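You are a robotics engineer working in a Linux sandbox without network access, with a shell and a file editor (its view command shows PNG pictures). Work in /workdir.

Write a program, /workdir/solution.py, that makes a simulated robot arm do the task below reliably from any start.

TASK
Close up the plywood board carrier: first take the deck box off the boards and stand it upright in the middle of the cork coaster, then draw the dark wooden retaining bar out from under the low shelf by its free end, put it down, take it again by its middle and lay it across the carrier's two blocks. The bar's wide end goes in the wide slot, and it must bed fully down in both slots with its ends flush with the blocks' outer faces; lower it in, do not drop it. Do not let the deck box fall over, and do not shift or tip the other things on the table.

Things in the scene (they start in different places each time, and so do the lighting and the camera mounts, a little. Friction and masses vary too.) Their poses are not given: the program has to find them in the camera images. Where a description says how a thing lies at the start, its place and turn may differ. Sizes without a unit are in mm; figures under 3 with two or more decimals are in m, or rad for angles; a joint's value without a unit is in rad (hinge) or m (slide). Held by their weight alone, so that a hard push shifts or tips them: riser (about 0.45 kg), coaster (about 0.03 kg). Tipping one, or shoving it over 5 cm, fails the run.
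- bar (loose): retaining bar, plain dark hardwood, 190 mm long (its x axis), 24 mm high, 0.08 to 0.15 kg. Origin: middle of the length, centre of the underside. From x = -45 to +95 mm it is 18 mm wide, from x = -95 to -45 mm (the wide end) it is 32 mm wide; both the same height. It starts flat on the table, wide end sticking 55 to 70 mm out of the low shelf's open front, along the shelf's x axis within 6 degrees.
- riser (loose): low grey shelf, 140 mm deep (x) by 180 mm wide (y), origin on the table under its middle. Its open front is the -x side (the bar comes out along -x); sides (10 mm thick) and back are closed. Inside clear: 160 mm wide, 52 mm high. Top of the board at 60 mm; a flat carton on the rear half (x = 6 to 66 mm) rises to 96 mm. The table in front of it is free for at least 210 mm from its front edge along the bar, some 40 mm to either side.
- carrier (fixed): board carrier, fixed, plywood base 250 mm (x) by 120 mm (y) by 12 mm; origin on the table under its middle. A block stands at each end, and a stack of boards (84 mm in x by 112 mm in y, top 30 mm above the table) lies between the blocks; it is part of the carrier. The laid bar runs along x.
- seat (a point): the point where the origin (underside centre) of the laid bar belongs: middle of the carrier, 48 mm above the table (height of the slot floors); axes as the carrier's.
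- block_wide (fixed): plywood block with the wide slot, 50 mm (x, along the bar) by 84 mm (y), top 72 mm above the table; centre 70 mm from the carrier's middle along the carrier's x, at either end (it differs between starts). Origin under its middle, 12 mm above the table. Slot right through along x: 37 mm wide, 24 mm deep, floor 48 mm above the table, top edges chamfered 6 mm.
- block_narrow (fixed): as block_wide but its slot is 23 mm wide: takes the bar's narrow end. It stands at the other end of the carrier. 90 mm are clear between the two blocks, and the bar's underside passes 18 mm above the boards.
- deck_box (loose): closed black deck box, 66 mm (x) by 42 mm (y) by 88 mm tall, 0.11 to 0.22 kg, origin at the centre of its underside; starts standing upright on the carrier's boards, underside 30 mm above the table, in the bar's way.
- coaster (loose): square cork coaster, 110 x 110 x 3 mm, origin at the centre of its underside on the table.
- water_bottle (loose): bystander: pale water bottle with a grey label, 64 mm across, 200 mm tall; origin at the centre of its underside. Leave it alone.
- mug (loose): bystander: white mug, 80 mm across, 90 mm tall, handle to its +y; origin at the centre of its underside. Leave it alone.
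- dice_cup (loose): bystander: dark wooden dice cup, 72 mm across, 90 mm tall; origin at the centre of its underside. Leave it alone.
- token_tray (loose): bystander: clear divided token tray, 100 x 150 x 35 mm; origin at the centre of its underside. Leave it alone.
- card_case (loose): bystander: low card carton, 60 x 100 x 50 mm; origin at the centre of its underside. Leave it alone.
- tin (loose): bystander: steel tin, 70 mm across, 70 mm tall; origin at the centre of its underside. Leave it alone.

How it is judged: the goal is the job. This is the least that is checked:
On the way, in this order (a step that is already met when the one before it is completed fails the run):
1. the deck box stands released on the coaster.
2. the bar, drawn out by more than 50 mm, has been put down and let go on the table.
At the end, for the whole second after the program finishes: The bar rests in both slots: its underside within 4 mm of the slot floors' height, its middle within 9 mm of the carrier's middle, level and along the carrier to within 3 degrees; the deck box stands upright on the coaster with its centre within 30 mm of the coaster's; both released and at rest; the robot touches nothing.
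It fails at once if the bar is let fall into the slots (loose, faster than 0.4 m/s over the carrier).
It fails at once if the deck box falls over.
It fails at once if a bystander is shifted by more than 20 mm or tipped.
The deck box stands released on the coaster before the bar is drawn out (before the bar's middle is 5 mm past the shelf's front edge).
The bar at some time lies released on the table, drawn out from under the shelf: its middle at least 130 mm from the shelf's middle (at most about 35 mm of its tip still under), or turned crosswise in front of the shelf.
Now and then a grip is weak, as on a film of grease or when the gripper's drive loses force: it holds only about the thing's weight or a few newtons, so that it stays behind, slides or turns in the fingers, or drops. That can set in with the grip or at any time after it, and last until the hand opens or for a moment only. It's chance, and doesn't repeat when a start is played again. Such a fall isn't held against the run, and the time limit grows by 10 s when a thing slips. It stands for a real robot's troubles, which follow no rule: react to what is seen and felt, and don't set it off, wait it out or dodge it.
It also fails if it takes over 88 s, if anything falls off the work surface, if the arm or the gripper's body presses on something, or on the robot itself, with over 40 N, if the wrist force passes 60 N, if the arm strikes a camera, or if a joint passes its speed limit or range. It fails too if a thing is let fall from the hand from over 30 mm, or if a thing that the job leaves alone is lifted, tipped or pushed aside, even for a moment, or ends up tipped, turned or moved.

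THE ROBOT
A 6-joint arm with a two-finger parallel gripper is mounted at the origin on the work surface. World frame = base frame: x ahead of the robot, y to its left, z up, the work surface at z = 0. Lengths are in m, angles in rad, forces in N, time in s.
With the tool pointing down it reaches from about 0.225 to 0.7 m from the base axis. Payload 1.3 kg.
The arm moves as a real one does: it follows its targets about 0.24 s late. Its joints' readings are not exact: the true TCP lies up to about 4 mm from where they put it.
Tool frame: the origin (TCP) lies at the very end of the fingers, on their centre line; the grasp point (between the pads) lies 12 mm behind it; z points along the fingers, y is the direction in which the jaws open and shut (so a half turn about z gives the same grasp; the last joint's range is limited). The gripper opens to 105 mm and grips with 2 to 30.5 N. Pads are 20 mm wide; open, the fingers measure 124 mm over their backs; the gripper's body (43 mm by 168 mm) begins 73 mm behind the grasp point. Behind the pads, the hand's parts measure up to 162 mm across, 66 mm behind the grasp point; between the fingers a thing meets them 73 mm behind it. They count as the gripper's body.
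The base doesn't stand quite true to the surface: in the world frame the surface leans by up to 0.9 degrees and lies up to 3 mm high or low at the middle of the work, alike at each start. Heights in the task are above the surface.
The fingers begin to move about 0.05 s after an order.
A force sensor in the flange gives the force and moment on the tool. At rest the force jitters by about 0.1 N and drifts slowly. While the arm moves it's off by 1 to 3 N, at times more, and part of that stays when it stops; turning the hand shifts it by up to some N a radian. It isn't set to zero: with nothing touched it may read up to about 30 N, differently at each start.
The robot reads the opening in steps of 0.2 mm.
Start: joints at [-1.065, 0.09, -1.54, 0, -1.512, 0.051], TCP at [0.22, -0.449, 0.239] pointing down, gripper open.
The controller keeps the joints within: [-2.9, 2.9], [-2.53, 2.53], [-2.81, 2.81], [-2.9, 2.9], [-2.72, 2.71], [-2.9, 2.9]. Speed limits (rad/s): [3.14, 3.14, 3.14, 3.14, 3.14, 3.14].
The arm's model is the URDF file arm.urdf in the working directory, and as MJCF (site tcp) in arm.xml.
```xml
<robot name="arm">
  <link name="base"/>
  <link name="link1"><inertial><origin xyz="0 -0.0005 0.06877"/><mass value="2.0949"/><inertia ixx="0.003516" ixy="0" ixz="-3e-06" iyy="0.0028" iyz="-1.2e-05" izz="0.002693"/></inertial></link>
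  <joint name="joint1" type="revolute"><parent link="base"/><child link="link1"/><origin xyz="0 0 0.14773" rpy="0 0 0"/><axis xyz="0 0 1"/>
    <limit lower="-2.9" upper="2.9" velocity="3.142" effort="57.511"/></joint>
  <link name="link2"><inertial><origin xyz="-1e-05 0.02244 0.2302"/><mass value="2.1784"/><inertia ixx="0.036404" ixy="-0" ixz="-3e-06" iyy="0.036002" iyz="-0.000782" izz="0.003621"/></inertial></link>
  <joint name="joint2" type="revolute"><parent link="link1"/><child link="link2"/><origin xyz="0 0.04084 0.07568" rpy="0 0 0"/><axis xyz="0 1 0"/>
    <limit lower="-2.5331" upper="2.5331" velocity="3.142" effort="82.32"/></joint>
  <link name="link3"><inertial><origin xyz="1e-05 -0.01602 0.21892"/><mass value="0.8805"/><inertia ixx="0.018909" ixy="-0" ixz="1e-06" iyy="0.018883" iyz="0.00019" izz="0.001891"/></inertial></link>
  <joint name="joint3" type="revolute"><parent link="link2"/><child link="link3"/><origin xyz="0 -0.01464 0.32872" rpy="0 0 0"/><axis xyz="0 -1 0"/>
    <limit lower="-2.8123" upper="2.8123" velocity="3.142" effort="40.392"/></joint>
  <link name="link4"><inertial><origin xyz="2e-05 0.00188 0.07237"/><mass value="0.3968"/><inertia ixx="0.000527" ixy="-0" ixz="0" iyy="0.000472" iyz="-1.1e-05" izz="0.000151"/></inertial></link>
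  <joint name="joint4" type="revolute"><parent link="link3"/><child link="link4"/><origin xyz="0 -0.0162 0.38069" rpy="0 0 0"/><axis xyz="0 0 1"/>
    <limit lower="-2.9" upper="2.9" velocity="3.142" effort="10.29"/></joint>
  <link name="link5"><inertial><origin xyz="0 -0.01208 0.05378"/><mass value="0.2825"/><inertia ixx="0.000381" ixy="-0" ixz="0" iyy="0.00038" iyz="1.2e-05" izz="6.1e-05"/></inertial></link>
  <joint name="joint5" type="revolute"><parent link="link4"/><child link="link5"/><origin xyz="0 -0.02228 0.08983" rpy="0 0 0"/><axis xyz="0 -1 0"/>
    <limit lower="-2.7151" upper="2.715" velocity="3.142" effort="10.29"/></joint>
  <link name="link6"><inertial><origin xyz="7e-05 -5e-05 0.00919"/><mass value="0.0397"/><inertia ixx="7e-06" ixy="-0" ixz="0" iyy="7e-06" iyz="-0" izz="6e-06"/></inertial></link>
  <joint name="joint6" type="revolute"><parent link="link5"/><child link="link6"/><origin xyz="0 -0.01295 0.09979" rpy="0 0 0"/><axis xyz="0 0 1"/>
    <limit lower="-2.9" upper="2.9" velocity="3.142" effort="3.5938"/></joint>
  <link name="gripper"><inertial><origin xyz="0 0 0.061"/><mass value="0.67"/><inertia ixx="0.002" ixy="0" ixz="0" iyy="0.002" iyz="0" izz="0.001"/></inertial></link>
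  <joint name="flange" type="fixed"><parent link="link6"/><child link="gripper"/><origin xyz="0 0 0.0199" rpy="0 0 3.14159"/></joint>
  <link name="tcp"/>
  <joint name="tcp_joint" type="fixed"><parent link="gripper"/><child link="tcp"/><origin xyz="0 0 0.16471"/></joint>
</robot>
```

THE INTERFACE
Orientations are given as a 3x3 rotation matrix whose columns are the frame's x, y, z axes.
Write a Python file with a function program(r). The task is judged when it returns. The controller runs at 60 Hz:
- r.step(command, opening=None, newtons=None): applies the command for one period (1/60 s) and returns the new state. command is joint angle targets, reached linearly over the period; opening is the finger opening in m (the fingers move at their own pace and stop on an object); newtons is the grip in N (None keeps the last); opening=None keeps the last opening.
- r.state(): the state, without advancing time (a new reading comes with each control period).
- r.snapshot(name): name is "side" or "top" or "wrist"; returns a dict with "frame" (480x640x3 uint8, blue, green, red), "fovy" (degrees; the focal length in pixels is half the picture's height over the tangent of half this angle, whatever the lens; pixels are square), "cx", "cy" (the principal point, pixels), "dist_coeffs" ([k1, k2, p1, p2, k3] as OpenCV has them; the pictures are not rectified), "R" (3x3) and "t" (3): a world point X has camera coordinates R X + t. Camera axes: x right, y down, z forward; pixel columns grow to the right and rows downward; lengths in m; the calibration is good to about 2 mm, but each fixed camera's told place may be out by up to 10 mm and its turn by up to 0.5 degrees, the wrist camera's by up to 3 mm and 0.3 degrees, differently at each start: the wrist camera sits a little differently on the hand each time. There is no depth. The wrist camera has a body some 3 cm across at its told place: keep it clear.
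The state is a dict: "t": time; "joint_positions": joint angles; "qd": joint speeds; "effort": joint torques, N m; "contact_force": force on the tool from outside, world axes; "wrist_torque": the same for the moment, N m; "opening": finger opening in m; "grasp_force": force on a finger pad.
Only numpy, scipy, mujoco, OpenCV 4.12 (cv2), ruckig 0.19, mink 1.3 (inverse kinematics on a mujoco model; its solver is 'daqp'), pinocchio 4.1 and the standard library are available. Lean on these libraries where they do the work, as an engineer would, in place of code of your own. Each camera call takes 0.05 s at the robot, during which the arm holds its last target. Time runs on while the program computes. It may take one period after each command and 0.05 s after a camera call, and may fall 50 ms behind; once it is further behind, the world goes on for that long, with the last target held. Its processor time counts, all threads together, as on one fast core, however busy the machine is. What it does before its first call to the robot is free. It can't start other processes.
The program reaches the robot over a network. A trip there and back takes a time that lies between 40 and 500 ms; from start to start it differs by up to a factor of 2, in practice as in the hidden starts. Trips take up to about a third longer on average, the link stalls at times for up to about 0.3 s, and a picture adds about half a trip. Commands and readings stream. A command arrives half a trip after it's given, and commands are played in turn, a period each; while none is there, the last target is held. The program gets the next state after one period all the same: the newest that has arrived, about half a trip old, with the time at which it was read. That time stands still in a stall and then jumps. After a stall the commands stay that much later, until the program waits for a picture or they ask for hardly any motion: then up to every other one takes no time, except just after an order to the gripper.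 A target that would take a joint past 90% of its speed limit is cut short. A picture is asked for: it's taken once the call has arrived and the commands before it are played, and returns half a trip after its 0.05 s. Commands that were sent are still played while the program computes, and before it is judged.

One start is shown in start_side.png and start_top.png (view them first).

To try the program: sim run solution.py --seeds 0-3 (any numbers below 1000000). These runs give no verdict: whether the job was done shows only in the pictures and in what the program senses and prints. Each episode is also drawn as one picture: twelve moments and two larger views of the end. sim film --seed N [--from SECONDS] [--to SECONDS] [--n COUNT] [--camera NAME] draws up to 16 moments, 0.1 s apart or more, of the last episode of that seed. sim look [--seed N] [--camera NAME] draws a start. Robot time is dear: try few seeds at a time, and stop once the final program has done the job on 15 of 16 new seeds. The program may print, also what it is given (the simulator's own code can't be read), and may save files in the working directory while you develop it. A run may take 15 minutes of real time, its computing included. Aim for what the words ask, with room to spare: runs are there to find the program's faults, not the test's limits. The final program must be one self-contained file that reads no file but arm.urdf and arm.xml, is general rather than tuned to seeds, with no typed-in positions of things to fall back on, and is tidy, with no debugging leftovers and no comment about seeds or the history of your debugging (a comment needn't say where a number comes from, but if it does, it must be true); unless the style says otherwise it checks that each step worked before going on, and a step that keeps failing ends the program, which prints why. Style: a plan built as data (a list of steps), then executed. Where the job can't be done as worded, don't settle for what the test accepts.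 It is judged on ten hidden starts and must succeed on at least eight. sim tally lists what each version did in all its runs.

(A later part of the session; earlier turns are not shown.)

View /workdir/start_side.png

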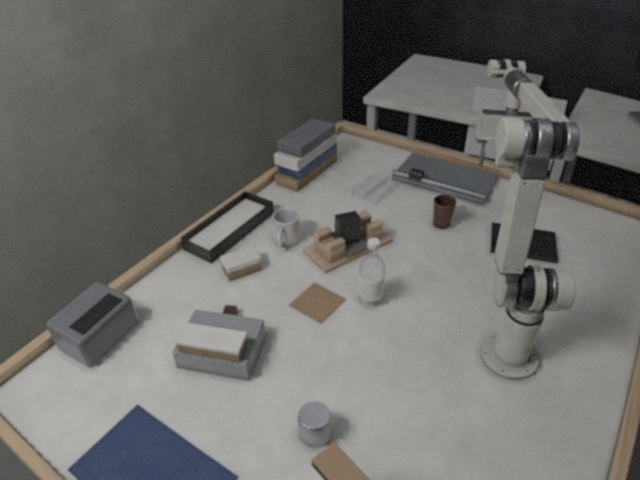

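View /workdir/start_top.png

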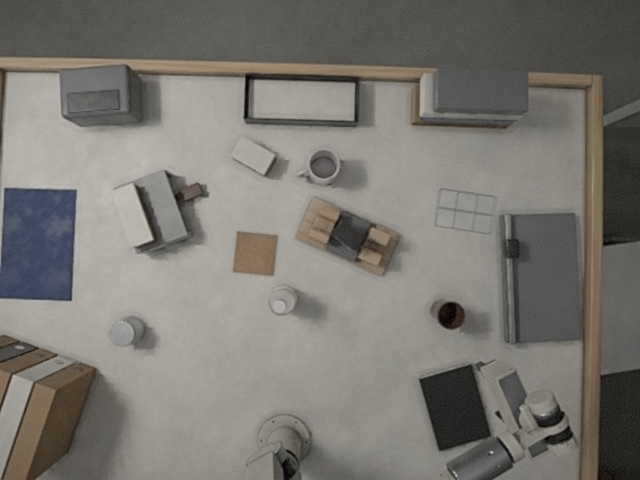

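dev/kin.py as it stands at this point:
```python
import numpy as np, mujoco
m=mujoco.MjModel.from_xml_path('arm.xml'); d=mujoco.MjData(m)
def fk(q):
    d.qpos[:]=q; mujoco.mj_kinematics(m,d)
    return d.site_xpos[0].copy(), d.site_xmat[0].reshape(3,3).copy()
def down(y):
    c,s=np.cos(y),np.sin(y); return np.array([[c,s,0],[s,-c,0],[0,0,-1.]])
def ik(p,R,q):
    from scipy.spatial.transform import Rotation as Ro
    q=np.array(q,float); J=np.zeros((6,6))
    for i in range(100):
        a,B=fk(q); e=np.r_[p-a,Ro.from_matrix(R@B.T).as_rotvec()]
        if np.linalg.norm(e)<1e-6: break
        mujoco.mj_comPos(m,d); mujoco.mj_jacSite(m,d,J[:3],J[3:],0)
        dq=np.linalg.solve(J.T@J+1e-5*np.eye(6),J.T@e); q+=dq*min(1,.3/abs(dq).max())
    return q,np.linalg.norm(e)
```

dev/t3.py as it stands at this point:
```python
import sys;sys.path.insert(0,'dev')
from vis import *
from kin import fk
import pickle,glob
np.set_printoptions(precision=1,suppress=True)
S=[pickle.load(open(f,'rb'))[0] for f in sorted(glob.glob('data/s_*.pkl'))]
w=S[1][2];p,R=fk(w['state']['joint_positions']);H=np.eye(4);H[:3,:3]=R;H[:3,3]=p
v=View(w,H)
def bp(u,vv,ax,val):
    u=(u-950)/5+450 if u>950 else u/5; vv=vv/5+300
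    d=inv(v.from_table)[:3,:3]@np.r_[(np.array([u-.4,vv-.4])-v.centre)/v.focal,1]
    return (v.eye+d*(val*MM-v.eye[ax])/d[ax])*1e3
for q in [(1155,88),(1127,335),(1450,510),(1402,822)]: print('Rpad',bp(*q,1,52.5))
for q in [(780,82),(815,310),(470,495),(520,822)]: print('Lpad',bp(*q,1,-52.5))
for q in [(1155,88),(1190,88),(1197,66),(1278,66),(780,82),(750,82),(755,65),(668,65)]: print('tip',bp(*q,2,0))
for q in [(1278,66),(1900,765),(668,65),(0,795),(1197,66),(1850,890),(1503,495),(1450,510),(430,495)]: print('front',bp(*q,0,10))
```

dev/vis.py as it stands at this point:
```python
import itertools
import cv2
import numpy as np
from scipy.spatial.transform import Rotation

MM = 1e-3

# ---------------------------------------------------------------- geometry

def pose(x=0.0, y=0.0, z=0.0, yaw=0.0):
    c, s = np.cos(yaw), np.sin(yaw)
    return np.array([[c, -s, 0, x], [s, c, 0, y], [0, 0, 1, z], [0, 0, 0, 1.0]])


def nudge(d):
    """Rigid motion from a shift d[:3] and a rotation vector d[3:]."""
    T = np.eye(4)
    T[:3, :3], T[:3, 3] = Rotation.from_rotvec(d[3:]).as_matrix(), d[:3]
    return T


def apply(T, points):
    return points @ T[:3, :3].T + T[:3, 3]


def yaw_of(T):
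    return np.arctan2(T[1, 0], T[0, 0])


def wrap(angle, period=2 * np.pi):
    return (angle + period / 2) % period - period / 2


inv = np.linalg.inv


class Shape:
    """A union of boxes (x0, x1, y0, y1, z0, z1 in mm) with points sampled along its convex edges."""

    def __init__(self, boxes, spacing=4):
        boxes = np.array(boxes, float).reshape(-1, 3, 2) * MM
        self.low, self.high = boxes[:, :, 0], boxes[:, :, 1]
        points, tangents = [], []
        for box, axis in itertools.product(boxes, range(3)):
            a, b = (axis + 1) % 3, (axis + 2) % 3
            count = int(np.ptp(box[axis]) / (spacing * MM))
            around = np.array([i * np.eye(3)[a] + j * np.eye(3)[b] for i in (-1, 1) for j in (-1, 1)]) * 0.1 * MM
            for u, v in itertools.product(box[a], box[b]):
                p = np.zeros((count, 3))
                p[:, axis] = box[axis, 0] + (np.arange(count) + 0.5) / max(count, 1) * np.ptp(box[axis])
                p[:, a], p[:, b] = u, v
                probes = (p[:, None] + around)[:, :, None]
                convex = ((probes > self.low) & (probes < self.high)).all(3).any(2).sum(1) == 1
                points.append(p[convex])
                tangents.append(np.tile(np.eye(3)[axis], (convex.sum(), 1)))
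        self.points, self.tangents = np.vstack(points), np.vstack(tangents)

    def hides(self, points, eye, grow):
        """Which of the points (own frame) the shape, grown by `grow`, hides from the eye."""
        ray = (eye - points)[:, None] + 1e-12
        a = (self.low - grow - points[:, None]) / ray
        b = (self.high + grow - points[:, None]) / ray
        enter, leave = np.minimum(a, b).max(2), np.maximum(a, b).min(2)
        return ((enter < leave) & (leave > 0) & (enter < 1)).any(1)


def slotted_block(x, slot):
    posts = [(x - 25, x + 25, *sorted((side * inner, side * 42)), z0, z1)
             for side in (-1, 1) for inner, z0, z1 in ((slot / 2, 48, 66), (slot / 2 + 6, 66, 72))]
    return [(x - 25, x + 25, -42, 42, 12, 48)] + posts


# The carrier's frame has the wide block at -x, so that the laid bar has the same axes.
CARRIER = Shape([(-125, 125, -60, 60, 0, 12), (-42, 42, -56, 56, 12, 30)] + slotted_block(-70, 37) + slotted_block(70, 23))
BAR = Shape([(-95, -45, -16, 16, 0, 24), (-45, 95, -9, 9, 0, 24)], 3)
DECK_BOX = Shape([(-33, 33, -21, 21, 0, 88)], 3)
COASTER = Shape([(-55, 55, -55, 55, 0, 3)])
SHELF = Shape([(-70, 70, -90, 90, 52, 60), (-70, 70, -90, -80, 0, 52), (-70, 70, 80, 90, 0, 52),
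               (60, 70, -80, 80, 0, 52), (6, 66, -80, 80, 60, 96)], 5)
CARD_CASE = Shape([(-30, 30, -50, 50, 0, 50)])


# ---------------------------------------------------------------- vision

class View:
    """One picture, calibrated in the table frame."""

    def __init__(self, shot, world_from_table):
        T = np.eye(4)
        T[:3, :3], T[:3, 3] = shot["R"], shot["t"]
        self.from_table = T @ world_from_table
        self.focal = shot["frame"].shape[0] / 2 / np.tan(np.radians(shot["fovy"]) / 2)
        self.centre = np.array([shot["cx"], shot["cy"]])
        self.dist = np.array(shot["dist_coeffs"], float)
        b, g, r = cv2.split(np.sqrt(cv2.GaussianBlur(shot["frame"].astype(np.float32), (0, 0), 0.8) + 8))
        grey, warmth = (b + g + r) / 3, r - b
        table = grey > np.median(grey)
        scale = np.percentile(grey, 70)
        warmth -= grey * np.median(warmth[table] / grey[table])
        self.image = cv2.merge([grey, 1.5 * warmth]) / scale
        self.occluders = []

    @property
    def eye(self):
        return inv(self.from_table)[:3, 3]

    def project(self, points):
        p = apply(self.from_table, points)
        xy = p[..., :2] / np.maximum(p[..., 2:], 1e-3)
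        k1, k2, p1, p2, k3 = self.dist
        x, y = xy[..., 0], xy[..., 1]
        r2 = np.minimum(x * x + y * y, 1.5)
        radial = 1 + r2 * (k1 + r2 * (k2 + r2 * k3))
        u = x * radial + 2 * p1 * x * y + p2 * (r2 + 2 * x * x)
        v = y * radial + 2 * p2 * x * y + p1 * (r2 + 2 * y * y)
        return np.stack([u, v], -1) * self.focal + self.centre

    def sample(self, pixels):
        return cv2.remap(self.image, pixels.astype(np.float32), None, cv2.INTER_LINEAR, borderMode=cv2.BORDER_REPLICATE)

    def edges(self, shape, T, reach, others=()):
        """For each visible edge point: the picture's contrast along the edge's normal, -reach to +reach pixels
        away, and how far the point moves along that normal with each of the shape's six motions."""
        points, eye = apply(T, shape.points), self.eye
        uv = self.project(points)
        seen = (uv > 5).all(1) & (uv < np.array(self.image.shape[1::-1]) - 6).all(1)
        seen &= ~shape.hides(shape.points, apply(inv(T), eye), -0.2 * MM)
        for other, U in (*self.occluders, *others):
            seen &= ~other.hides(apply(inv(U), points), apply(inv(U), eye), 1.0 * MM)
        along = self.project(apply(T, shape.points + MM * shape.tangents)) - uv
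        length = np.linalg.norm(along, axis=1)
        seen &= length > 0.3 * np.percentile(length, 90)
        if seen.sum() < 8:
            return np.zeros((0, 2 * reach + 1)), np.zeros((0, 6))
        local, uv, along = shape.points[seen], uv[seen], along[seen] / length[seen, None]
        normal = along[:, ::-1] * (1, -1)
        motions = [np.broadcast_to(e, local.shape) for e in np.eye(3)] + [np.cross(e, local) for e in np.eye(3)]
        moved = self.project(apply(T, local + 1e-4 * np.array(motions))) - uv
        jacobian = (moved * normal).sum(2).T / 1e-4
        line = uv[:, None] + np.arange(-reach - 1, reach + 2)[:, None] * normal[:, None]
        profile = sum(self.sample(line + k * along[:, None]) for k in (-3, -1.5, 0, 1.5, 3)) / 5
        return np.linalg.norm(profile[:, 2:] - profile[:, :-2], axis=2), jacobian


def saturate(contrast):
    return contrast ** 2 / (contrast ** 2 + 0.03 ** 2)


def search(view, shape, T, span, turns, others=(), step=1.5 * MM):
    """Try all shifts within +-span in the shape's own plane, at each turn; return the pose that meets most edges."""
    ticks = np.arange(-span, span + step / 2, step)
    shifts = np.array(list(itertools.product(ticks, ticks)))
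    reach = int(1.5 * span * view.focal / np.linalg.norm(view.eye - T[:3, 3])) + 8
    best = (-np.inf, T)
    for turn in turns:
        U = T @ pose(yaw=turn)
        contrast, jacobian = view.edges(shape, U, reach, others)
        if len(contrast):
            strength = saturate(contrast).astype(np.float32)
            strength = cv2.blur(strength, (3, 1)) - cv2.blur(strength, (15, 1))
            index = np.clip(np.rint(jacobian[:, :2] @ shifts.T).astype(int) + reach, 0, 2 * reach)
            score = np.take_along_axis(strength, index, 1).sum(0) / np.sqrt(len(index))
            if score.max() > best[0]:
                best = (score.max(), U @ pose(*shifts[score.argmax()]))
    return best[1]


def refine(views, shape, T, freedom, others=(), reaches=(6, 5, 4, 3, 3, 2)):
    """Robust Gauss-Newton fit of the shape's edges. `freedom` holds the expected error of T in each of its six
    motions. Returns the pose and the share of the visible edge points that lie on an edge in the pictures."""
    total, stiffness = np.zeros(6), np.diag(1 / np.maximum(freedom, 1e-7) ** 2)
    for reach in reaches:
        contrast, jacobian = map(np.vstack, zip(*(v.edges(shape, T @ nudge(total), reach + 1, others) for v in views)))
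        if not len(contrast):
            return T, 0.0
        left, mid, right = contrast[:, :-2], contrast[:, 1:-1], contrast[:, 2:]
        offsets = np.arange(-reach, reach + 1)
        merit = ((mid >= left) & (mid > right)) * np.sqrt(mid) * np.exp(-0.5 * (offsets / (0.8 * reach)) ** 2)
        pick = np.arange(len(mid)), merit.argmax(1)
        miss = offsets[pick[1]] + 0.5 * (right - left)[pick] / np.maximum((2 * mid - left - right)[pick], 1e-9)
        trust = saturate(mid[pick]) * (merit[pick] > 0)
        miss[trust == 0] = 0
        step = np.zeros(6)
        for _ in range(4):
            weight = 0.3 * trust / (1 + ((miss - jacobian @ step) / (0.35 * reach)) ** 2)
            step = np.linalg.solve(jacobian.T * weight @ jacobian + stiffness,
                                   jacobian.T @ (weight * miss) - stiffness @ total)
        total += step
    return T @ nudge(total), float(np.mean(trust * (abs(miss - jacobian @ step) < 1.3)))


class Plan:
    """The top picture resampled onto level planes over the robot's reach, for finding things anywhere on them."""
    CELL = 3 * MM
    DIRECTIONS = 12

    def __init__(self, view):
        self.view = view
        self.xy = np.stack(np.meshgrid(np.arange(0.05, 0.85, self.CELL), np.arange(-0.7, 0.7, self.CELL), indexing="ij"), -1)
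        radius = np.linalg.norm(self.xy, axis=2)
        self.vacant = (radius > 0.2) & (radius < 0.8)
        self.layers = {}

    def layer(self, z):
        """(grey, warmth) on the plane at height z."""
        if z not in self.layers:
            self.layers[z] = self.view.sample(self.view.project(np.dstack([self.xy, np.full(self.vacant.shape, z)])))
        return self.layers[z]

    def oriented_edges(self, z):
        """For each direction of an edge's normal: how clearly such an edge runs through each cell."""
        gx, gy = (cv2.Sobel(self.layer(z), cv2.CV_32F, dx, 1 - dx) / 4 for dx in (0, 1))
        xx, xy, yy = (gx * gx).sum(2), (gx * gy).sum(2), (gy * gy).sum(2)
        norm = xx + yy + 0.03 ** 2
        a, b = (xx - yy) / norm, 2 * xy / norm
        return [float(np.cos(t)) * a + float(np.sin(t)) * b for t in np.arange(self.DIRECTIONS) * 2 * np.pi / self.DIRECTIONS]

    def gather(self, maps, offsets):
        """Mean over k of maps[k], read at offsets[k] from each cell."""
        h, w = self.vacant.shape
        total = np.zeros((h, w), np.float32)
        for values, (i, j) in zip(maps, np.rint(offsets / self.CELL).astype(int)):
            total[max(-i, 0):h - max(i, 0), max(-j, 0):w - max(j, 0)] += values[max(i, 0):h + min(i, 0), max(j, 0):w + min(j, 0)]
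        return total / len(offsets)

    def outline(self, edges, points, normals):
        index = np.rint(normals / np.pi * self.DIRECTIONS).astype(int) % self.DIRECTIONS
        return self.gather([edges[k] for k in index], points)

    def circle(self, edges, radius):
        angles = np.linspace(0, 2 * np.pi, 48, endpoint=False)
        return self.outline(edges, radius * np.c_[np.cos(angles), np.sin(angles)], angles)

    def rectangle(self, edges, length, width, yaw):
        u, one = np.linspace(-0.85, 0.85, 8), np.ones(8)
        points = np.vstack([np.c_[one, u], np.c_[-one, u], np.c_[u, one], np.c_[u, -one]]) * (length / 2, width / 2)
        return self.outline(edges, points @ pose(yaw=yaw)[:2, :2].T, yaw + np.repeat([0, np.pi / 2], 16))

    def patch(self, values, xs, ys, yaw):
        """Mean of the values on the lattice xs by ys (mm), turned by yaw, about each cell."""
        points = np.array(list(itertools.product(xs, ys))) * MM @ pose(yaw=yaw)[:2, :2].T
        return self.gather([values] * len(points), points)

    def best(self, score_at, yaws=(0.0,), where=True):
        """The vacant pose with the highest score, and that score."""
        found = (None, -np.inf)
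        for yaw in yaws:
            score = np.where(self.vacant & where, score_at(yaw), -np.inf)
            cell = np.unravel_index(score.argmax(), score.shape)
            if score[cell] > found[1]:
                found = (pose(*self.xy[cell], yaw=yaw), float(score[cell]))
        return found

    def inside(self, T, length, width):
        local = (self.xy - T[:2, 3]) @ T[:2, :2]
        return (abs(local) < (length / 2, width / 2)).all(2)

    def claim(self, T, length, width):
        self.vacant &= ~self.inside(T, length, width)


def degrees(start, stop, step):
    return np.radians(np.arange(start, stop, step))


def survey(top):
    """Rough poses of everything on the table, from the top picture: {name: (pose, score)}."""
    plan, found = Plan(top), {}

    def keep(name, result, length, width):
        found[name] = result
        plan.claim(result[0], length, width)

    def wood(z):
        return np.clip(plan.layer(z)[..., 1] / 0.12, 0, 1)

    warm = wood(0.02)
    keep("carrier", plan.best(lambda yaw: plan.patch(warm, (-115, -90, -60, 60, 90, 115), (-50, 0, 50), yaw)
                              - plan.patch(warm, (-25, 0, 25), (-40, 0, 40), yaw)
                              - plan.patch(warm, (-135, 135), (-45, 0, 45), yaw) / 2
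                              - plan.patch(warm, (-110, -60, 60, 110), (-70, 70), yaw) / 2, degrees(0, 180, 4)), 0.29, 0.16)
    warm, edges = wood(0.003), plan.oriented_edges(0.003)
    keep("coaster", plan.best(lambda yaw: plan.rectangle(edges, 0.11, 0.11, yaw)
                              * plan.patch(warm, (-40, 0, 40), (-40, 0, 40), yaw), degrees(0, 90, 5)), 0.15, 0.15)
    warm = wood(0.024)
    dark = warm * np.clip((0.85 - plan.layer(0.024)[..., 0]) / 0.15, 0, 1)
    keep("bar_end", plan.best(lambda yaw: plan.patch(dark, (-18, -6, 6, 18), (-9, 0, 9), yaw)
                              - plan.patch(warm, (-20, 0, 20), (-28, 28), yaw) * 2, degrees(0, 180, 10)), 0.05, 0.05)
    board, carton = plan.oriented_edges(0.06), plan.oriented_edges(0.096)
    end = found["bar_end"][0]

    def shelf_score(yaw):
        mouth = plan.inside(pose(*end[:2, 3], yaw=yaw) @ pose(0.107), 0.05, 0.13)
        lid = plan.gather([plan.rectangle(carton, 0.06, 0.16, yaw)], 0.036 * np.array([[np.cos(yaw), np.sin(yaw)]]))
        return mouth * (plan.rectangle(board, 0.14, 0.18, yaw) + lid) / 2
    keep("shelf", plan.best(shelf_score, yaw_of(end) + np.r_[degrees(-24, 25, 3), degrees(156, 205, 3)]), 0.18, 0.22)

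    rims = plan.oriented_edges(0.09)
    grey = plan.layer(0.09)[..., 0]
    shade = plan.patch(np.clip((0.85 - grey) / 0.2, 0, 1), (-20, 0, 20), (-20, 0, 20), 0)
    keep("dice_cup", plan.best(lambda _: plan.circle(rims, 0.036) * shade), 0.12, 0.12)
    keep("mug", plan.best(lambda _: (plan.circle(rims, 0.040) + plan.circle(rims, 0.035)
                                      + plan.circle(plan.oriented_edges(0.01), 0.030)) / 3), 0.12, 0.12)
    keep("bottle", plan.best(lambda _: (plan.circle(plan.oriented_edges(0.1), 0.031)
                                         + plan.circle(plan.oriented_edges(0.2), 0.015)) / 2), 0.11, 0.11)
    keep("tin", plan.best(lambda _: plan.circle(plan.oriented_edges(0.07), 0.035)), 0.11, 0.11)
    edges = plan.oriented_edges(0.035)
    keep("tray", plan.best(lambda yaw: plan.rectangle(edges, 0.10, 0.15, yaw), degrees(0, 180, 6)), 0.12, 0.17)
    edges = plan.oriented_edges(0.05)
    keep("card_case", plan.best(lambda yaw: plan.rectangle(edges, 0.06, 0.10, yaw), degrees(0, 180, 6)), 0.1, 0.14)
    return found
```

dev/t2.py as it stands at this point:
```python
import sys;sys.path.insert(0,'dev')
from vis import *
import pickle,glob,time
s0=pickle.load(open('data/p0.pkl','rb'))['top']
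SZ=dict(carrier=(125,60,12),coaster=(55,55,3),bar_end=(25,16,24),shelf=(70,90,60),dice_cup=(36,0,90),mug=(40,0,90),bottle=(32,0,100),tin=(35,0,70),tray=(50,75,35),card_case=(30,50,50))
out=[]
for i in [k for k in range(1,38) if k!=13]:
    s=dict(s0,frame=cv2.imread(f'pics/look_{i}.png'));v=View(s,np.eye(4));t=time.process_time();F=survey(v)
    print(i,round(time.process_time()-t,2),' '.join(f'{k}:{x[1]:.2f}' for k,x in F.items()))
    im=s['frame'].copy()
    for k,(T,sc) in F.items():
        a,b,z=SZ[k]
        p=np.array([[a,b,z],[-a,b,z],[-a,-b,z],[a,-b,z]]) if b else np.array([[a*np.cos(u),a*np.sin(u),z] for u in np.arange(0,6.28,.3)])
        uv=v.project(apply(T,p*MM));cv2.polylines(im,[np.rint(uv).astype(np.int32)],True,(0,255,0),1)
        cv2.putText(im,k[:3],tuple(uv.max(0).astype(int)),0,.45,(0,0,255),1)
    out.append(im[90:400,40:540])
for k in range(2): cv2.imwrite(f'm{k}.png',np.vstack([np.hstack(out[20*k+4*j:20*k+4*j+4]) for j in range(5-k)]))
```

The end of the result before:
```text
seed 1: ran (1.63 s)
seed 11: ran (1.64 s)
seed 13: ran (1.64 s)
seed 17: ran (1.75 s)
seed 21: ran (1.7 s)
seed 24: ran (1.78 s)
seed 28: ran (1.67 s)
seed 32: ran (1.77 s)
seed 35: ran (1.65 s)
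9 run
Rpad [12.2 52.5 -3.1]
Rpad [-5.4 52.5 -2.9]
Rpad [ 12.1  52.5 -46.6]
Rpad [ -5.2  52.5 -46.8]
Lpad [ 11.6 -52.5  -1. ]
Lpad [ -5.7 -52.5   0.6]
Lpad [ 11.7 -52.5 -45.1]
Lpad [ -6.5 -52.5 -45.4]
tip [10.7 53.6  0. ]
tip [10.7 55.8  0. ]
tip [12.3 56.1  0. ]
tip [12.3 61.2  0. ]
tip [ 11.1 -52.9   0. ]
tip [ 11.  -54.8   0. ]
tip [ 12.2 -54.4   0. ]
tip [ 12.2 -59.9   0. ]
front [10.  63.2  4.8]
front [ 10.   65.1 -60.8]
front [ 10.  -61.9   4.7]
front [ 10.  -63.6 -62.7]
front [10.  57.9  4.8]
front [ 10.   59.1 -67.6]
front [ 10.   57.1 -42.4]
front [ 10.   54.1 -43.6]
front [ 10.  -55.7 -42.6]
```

```bash
cd /workdir; cat > dev/t3.py <<'E'
import sys;sys.path.insert(0,'dev')
from vis import *
from kin import fk
import pickle,glob
np.set_printoptions(precision=2,suppress=True)
S=[pickle.load(open(f,'rb'))[0] for f in sorted(glob.glob('data/[st]_*.pkl'))]
def hand(w):
    p,R=fk(w['state']['joint_positions']);H=np.eye(4);H[:3,:3]=R;H[:3,3]=p;return H
def fing(px=8.5,py=55,pz=44,bx=10,by=61,pt=0,bi=55):
    return Shape([(-px,px,*sorted((s*52.5,s*py)),-pz,-pt) for s in(-1,1)]+[(-bx,bx,*sorted((s*bi,s*by)),-75,0) for s in(-1,1)],2)
V=[View(s[2],hand(s[2])) for s in S]
fr=np.array([3e-3]*3+[3e-3]*3)
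def ev(F,full=False):
    r=[]
    for v in V:
        T=search(v,F,np.eye(4),.004,[0],step=.5e-3);T,q=refine([v],F,T,fr,reaches=(8,6,4,3,3,2));r.append(np.r_[T[:3,3]*1e3,np.degrees(Rotation.from_matrix(T[:3,:3]).as_rotvec()),q])
    return np.array(r) if full else np.mean(r,0)[-1]
P=dict(px=8.5,py=55,pz=44,bx=10,by=61,pt=0,bi=55)
for it in range(2):
  for k in P:
    P[k]=max([P[k]+d for d in(-1,-.5,0,.5,1)],key=lambda x:ev(fing(**{**P,k:x})))
  print(P,ev(fing(**P)))
F=fing(**P);r=ev(F,True);print(r,r.mean(0),r.std(0))
v=V[1];T=search(v,F,np.eye(4),.004,[0],step=.5e-3);T,q=refine([v],F,T,fr)
im=cv2.resize(S[1][2]['frame'],None,fx=3,fy=3,interpolation=cv2.INTER_CUBIC)
m=~F.hides(F.points,apply(inv(T),v.eye),-2e-4)
for u in v.project(apply(T,F.points[m])): cv2.circle(im,tuple(np.rint(u*3+1).astype(int)),1,(0,255,0),-1)
cv2.imwrite('m0.png',im[880:])
E
python dev/t3.py
```

View /workdir/m0.png

```text
{'px': 9.0, 'py': 55, 'pz': 45, 'bx': 10, 'by': 61.5, 'pt': 1, 'bi': 55} 0.6686255017916362
{'px': 9.0, 'py': 56, 'pz': 45.5, 'bx': 10, 'by': 61.5, 'pt': 1.5, 'bi': 55} 0.6770285089810689
[[-0.14  0.17 -1.81  0.12 -0.11 -0.1   0.64]
 [ 1.72  0.7   0.75  0.14 -0.13 -0.09  0.67]
 [-2.51  0.37 -0.24  0.08 -0.1  -0.04  0.7 ]
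 [ 0.2   0.11  2.1   0.13 -0.15 -0.13  0.64]
 [-0.36  1.19 -2.93  0.11 -0.11 -0.    0.64]
 [-0.33 -0.7  -1.16  0.12 -0.08 -0.12  0.59]
 [-1.49 -1.89 -0.09  0.05 -0.14  0.    0.65]
 [ 1.6  -0.61 -2.69  0.1  -0.11  0.02  0.72]
 [-0.07  1.38 -2.25  0.08 -0.07  0.02  0.74]
 [-2.62  0.76  0.28  0.08 -0.09 -0.09  0.72]
 [ 0.8   0.01 -1.18  0.11 -0.1  -0.04  0.68]
 [ 2.07 -2.28  0.03  0.15 -0.15 -0.05  0.69]
 [ 1.11 -1.51  0.79  0.09 -0.11 -0.1   0.69]
 [ 0.21 -0.58 -2.42  0.14 -0.12  0.    0.73]
 [-2.09  0.51  1.43  0.12 -0.13 -0.16  0.66]] [-0.13 -0.16 -0.63  0.11 -0.11 -0.06  0.68] [1.45 1.05 1.52 0.03 0.02 0.06 0.04]
```

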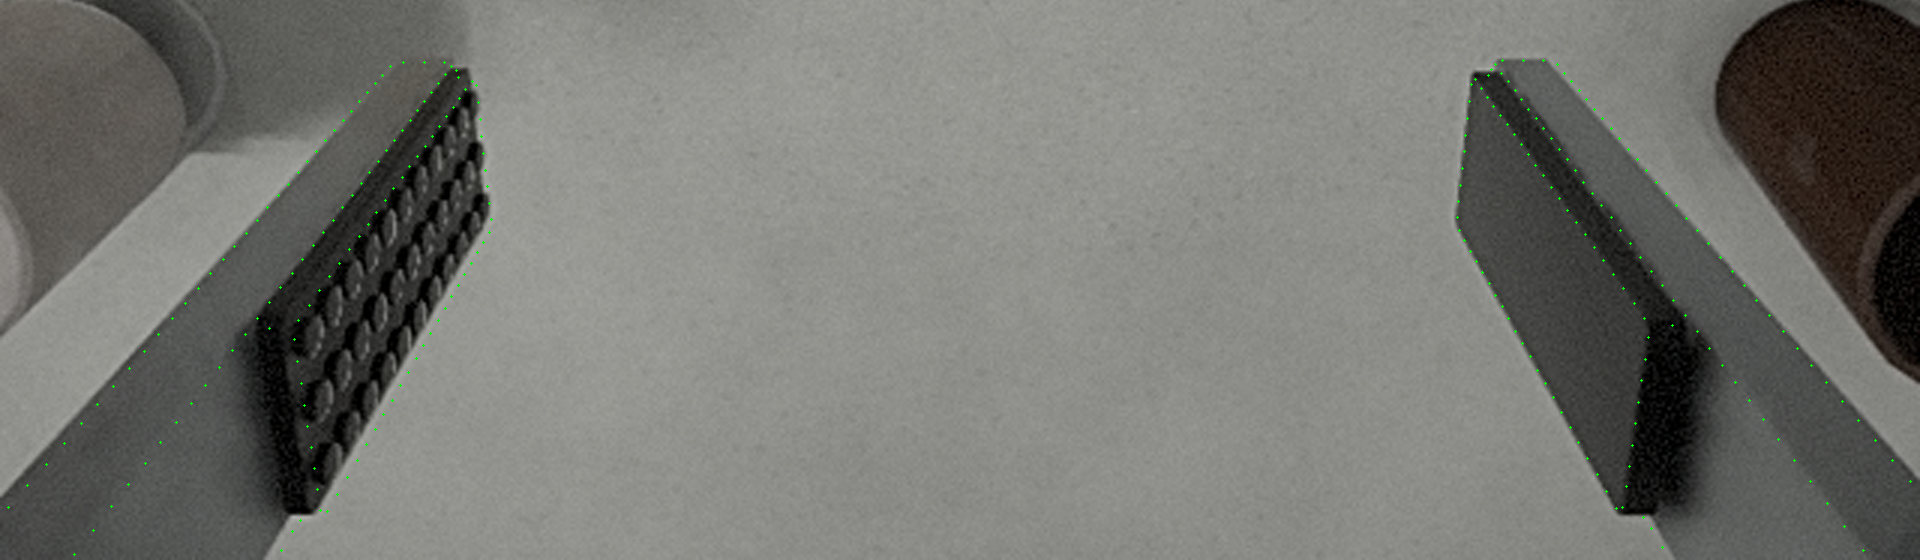

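```bash
cd /workdir; python - <<'E'
s=open('dev/vis.py').read()
s=s[:s.index('def survey')]
s=s.replace('''np.arange(0.05, 0.85, self.CELL), np.arange(-0.7, 0.7, self.CELL)''','''np.arange(0.1, 0.88, self.CELL), np.arange(-0.66, 0.66, self.CELL)''')
s=s.replace('''        radius = np.linalg.norm(self.xy, axis=2)
        self.vacant = (radius > 0.2) & (radius < 0.8)
''','''        x, y = self.xy[..., 0], self.xy[..., 1]
        self.vacant = (x > 0.17) & (x > 0.42 * abs(y)) & (np.hypot(x, y) < 0.84)
''')
s+='''def survey(top, side):
    """Rough poses of everything on the table, from the two fixed cameras: {name: (pose, score)}."""
    plan, oblique, found = Plan(top), Plan(side), {}

    def keep(name, result, length, width):
        found[name] = result
        plan.claim(result[0], length, width)

    def wood(z):
        return np.clip(plan.layer(z)[..., 1] / 0.12, 0, 1)

    def loosely(score, cells):
        return cv2.dilate(score, cv2.getStructuringElement(cv2.MORPH_ELLIPSE, (2 * cells + 1,) * 2))

    def rim(z, radius):
        """A circle seen from above, confirmed from the side."""
        above, aside = (p.circle(p.oriented_edges(z), radius) for p in (plan, oblique))
        return np.sqrt(above.clip(0) * loosely(aside, 3).clip(0))

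    warm = wood(0.02)
    keep("carrier", plan.best(lambda yaw: plan.patch(warm, (-115, -60, 60, 115), (-50, 0, 50), yaw)
                              - plan.patch(warm, (-25, 25), (-40, 0, 40), yaw)
                              - plan.patch(warm, (-135, 135), (-45, 45), yaw) / 2
                              - plan.patch(warm, (-110, 110), (-70, 70), yaw) / 2, degrees(0, 180, 4)), 0.29, 0.16)
    warm, edges = wood(0.003), plan.oriented_edges(0.003)
    cork = plan.patch(warm, (-35, 0, 35), (-35, 0, 35), 0)
    keep("coaster", plan.best(lambda yaw: plan.rectangle(edges, 0.11, 0.11, yaw) * cork, degrees(0, 90, 6)), 0.15, 0.15)

    # The coaster tells how far the two cameras disagree.
    T = found["coaster"][0]
    seen = [refine([v], COASTER, search(v, COASTER, T, 0.03, [0], step=2 * MM), FLAT)[0] for v in (top, side)]
    side.from_table = side.from_table @ pose(*(seen[1] - seen[0])[:2, 3])

    # A shelf is a board and a carton outline with the bar's end before its mouth.
    warm, board, carton = wood(0.024), plan.oriented_edges(0.06), plan.oriented_edges(0.096)
    dark = warm * np.clip((0.88 - plan.layer(0.024)[..., 0]) / 0.15, 0, 1)
    ring = np.radians(np.arange(0, 360, 30))
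    stub = (cv2.blur(dark, (7, 7)) - plan.gather([warm] * 12, 0.042 * np.c_[np.cos(ring), np.sin(ring)])).clip(0)
    stub_near = loosely(stub, 10)

    def shelf_score(yaw):
        ahead = np.array([[np.cos(yaw), np.sin(yaw)]])
        outline, lid = plan.rectangle(board, 0.14, 0.18, yaw), plan.rectangle(carton, 0.06, 0.16, yaw)
        return (outline + plan.gather([lid], 0.036 * ahead)) / 2 * plan.gather([stub_near], -0.107 * ahead)
    keep("shelf", plan.best(shelf_score, degrees(0, 360, 6)), 0.18, 0.22)
    shelf = found["shelf"][0]
    keep("bar_end", plan.best(lambda _: stub, [yaw_of(shelf)], plan.inside(shelf @ pose(-0.11), 0.05, 0.15)), 0.1, 0.08)

    shade = cv2.blur(np.clip((0.85 - plan.layer(0.09)[..., 0]) / 0.2, 0, 1), (15, 15))
    keep("dice_cup", plan.best(lambda _: rim(0.09, 0.036) * shade), 0.12, 0.12)
    keep("mug", plan.best(lambda _: (rim(0.09, 0.040) + rim(0.09, 0.035)
                                     + plan.circle(plan.oriented_edges(0.01), 0.030)) / 3), 0.12, 0.12)
    cap = oblique.layer(0.19)[..., 0]
    cap = loosely(np.clip((cv2.blur(cap, (7, 7)) - cv2.medianBlur(cv2.resize(cap, None, fx=.2, fy=.2), 5).repeat(5,0).repeat(5,1)[:cap.shape[0],:cap.shape[1]]) / 0.05, 0, 1), 3)
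    keep("bottle", plan.best(lambda _: (rim(0.1, 0.031) + rim(0.2, 0.015) + rim(0.19, 0.015)) / 3), 0.11, 0.11)
    keep("tin", plan.best(lambda _: rim(0.07, 0.035)), 0.11, 0.11)
    edges = plan.oriented_edges(0.035)
    keep("tray", plan.best(lambda yaw: np.minimum(plan.rectangle(edges, 0.10, 0.15, yaw), plan.rectangle(edges, 0.10, 0.05, yaw)+.2), degrees(0, 180, 6)), 0.12, 0.17)
    edges = plan.oriented_edges(0.05)
    keep("card_case", plan.best(lambda yaw: plan.rectangle(edges, 0.06, 0.10, yaw), degrees(0, 180, 9)), 0.1, 0.14)
    return found

FLAT = np.array([0.01, 0.01, 0, 0, 0, 0.1])
FINGERS = Shape([(-9, 9, *sorted((s * 52.5, s * 55.5)), -45, -1) for s in (-1, 1)]
                + [(-10, 10, *sorted((s * 55.5, s * 61.5)), -75, 0) for s in (-1, 1)], 2)
'''
s=s.replace('''    cap = oblique.layer(0.19)[..., 0]
    cap = loosely(np.clip((cv2.blur(cap, (7, 7)) - cv2.medianBlur(cv2.resize(cap, None, fx=.2, fy=.2), 5).repeat(5,0).repeat(5,1)[:cap.shape[0],:cap.shape[1]]) / 0.05, 0, 1), 3)
''','')
open('dev/vis.py','w').write(s)
E
cat > dev/t2.py <<'E'
import sys;sys.path.insert(0,'dev')
import vis
from vis import *
import pickle,glob,time
cv2.setNumThreads(1)
SZ=dict(carrier=(125,60,12),coaster=(55,55,3),bar_end=(25,16,24),shelf=(70,90,60),dice_cup=(36,0,90),mug=(40,0,90),bottle=(32,0,100),tin=(35,0,70),tray=(50,75,35),card_case=(30,50,50))
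out=[];ob=Plan.best
def best(self,f,yaws=(0.,),where=True):
    r=ob(self,f,yaws,where)
    if len(yaws)==1: sec.append(ob(self,f,yaws,where&~self.inside(r[0],.08,.08))[1])
    else: sec.append(0)
    return r
Plan.best=best
for i,f in enumerate(sorted(glob.glob('data/[st]_*.pkl'))):
    s=pickle.load(open(f,'rb'))[0];sec=[];v=View(s[0],np.eye(4));t=time.process_time();F=survey(v,View(s[1],np.eye(4)))
    print(i,round(time.process_time()-t,2),' '.join(f'{k}:{x[1]:.2f}'+(f'/{y:.2f}' if y else '') for (k,x),y in zip(F.items(),sec)))
    im=s[0]['frame'].copy()
    for k,(T,sc) in F.items():
        a,b,z=SZ[k]
        p=np.array([[a,b,z],[-a,b,z],[-a,-b,z],[a,-b,z]]) if b else np.array([[a*np.cos(u),a*np.sin(u),z] for u in np.arange(0,6.28,.3)])
        uv=v.project(apply(T,p*MM));cv2.polylines(im,[np.rint(uv).astype(np.int32)],True,(0,255,0),1)
        cv2.putText(im,k[:3],tuple(uv.max(0).astype(int)),0,.45,(0,0,255),1)
    out.append(im[90:400,40:540])
out.append(out[0]*0)
cv2.imwrite(f'm0.png',np.vstack([np.hstack(out[4*j:4*j+4]) for j in range(4)]))
E
python dev/t2.py
```

View /workdir/m0.png

```text
0 1.41 carrier:0.91 coaster:0.95 shelf:0.55 bar_end:0.89 dice_cup:0.66/0.26 mug:0.56/0.35 bottle:0.54/0.23 tin:0.55/0.34 tray:0.43 card_case:0.76
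1 1.3 carrier:0.93 coaster:0.94 shelf:0.55 bar_end:0.94/0.01 dice_cup:0.72/0.27 mug:0.54/0.38 bottle:0.50/0.26 tin:0.70/0.34 tray:0.51 card_case:0.72
2 1.27 carrier:0.82 coaster:0.94 shelf:0.54 bar_end:0.90/0.00 dice_cup:0.82/0.38 mug:0.57/0.32 bottle:0.32/0.29 tin:0.51/0.29 tray:0.47 card_case:0.58
3 1.21 carrier:0.86 coaster:0.93 shelf:0.52 bar_end:0.98 dice_cup:0.77/0.23 mug:0.65/0.29 bottle:0.39/0.24 tin:0.45/0.35 tray:0.43 card_case:0.77
4 1.57 carrier:0.89 coaster:0.94 shelf:0.45 bar_end:0.84 dice_cup:0.63/0.21 mug:0.65/0.25 bottle:0.41/0.28 tin:0.50/0.30 tray:0.43 card_case:0.77
5 1.49 carrier:0.93 coaster:0.94 shelf:0.59 bar_end:0.98 dice_cup:0.77/0.31 mug:0.65/0.30 bottle:0.43/0.27 tin:0.50/0.34 tray:0.44 card_case:0.57
6 1.29 carrier:0.89 coaster:0.94 shelf:0.49 bar_end:0.93 dice_cup:0.81/0.22 mug:0.57/0.28 bottle:0.39/0.24 tin:0.42/0.29 tray:0.48 card_case:0.48
7 1.33 carrier:0.80 coaster:0.92 shelf:0.32 bar_end:0.56 dice_cup:0.76/0.16 mug:0.59/0.30 bottle:0.48/0.24 tin:0.71/0.50 tray:0.47 card_case:0.66
Traceback (most recent call last):
  File "/workdir/dev/t2.py", line 15, in <module>
    s=pickle.load(open(f,'rb'))[0];sec=[];v=View(s[0],np.eye(4));t=time.process_time();F=survey(v,View(s[1],np.eye(4)))
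                                                                                         ~~~~~~^^^^^^^^^^^^^^^^^^^^^^^^
  File "/workdir/dev/vis.py", line 312, in survey
    keep("bar_end", plan.best(lambda _: stub, [yaw_of(shelf)], plan.inside(shelf @ pose(-0.11), 0.05, 0.15)), 0.1, 0.08)
                    ~~~~~~~~~^^^^^^^^^^^^^^^^^^^^^^^^^^^^^^^^^^^^^^^^^^^^^^^^^^^^^^^^^^^^^^^^^^^^^^^^^^^^^^^
  File "/workdir/dev/t2.py", line 10, in best
    if len(yaws)==1: sec.append(ob(self,f,yaws,where&~self.inside(r[0],.08,.08))[1])
                                                      ~~~~~~~~~~~^^^^^^^^^^^^^^
  File "/workdir/dev/vis.py", line 255, in inside
    local = (self.xy - T[:2, 3]) @ T[:2, :2]
                       ~^^^^^^^
TypeError: 'NoneType' object is not subscriptable
```

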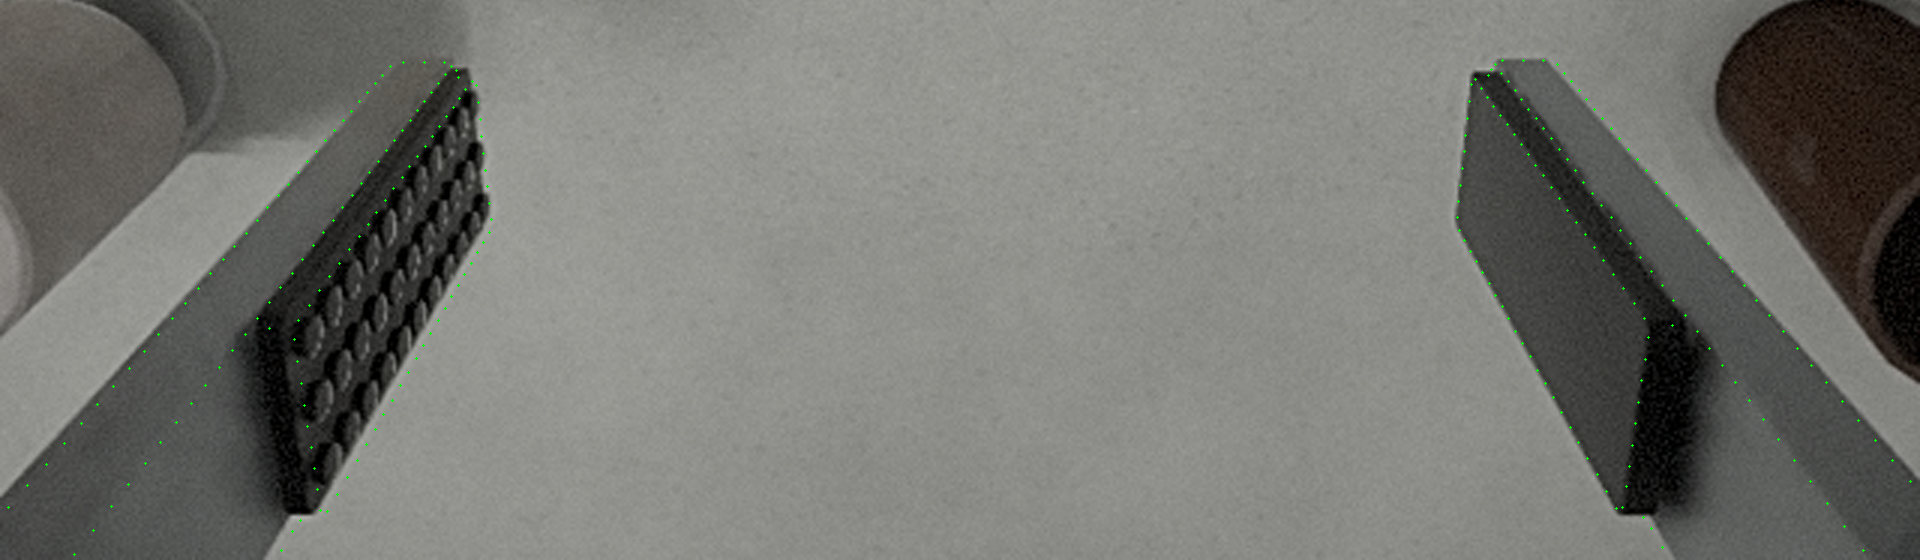

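```bash
cd /workdir; cat > dev/t4.py <<'E'
import sys;sys.path.insert(0,'dev')
from vis import *
import pickle,glob
out=[]
for f in sorted(glob.glob('data/t_*.pkl')):
    s=pickle.load(open(f,'rb'))[0];v=View(s[0],np.eye(4));v2=View(s[1],np.eye(4))
    c=lambda im:im[150:320,90:290];c2=lambda im:im[250:420,130:330]
    w=lambda v:cv2.cvtColor((v.image[...,1]*800+60).clip(0,255).astype('uint8'),cv2.COLOR_GRAY2BGR)
    out.append(np.vstack([c(s[0]['frame']),c(w(v)),c2(s[1]['frame']),c2(w(v2))]))
cv2.imwrite('m0.png',np.hstack(out))
E
python dev/t4.py
```

View /workdir/m0.png

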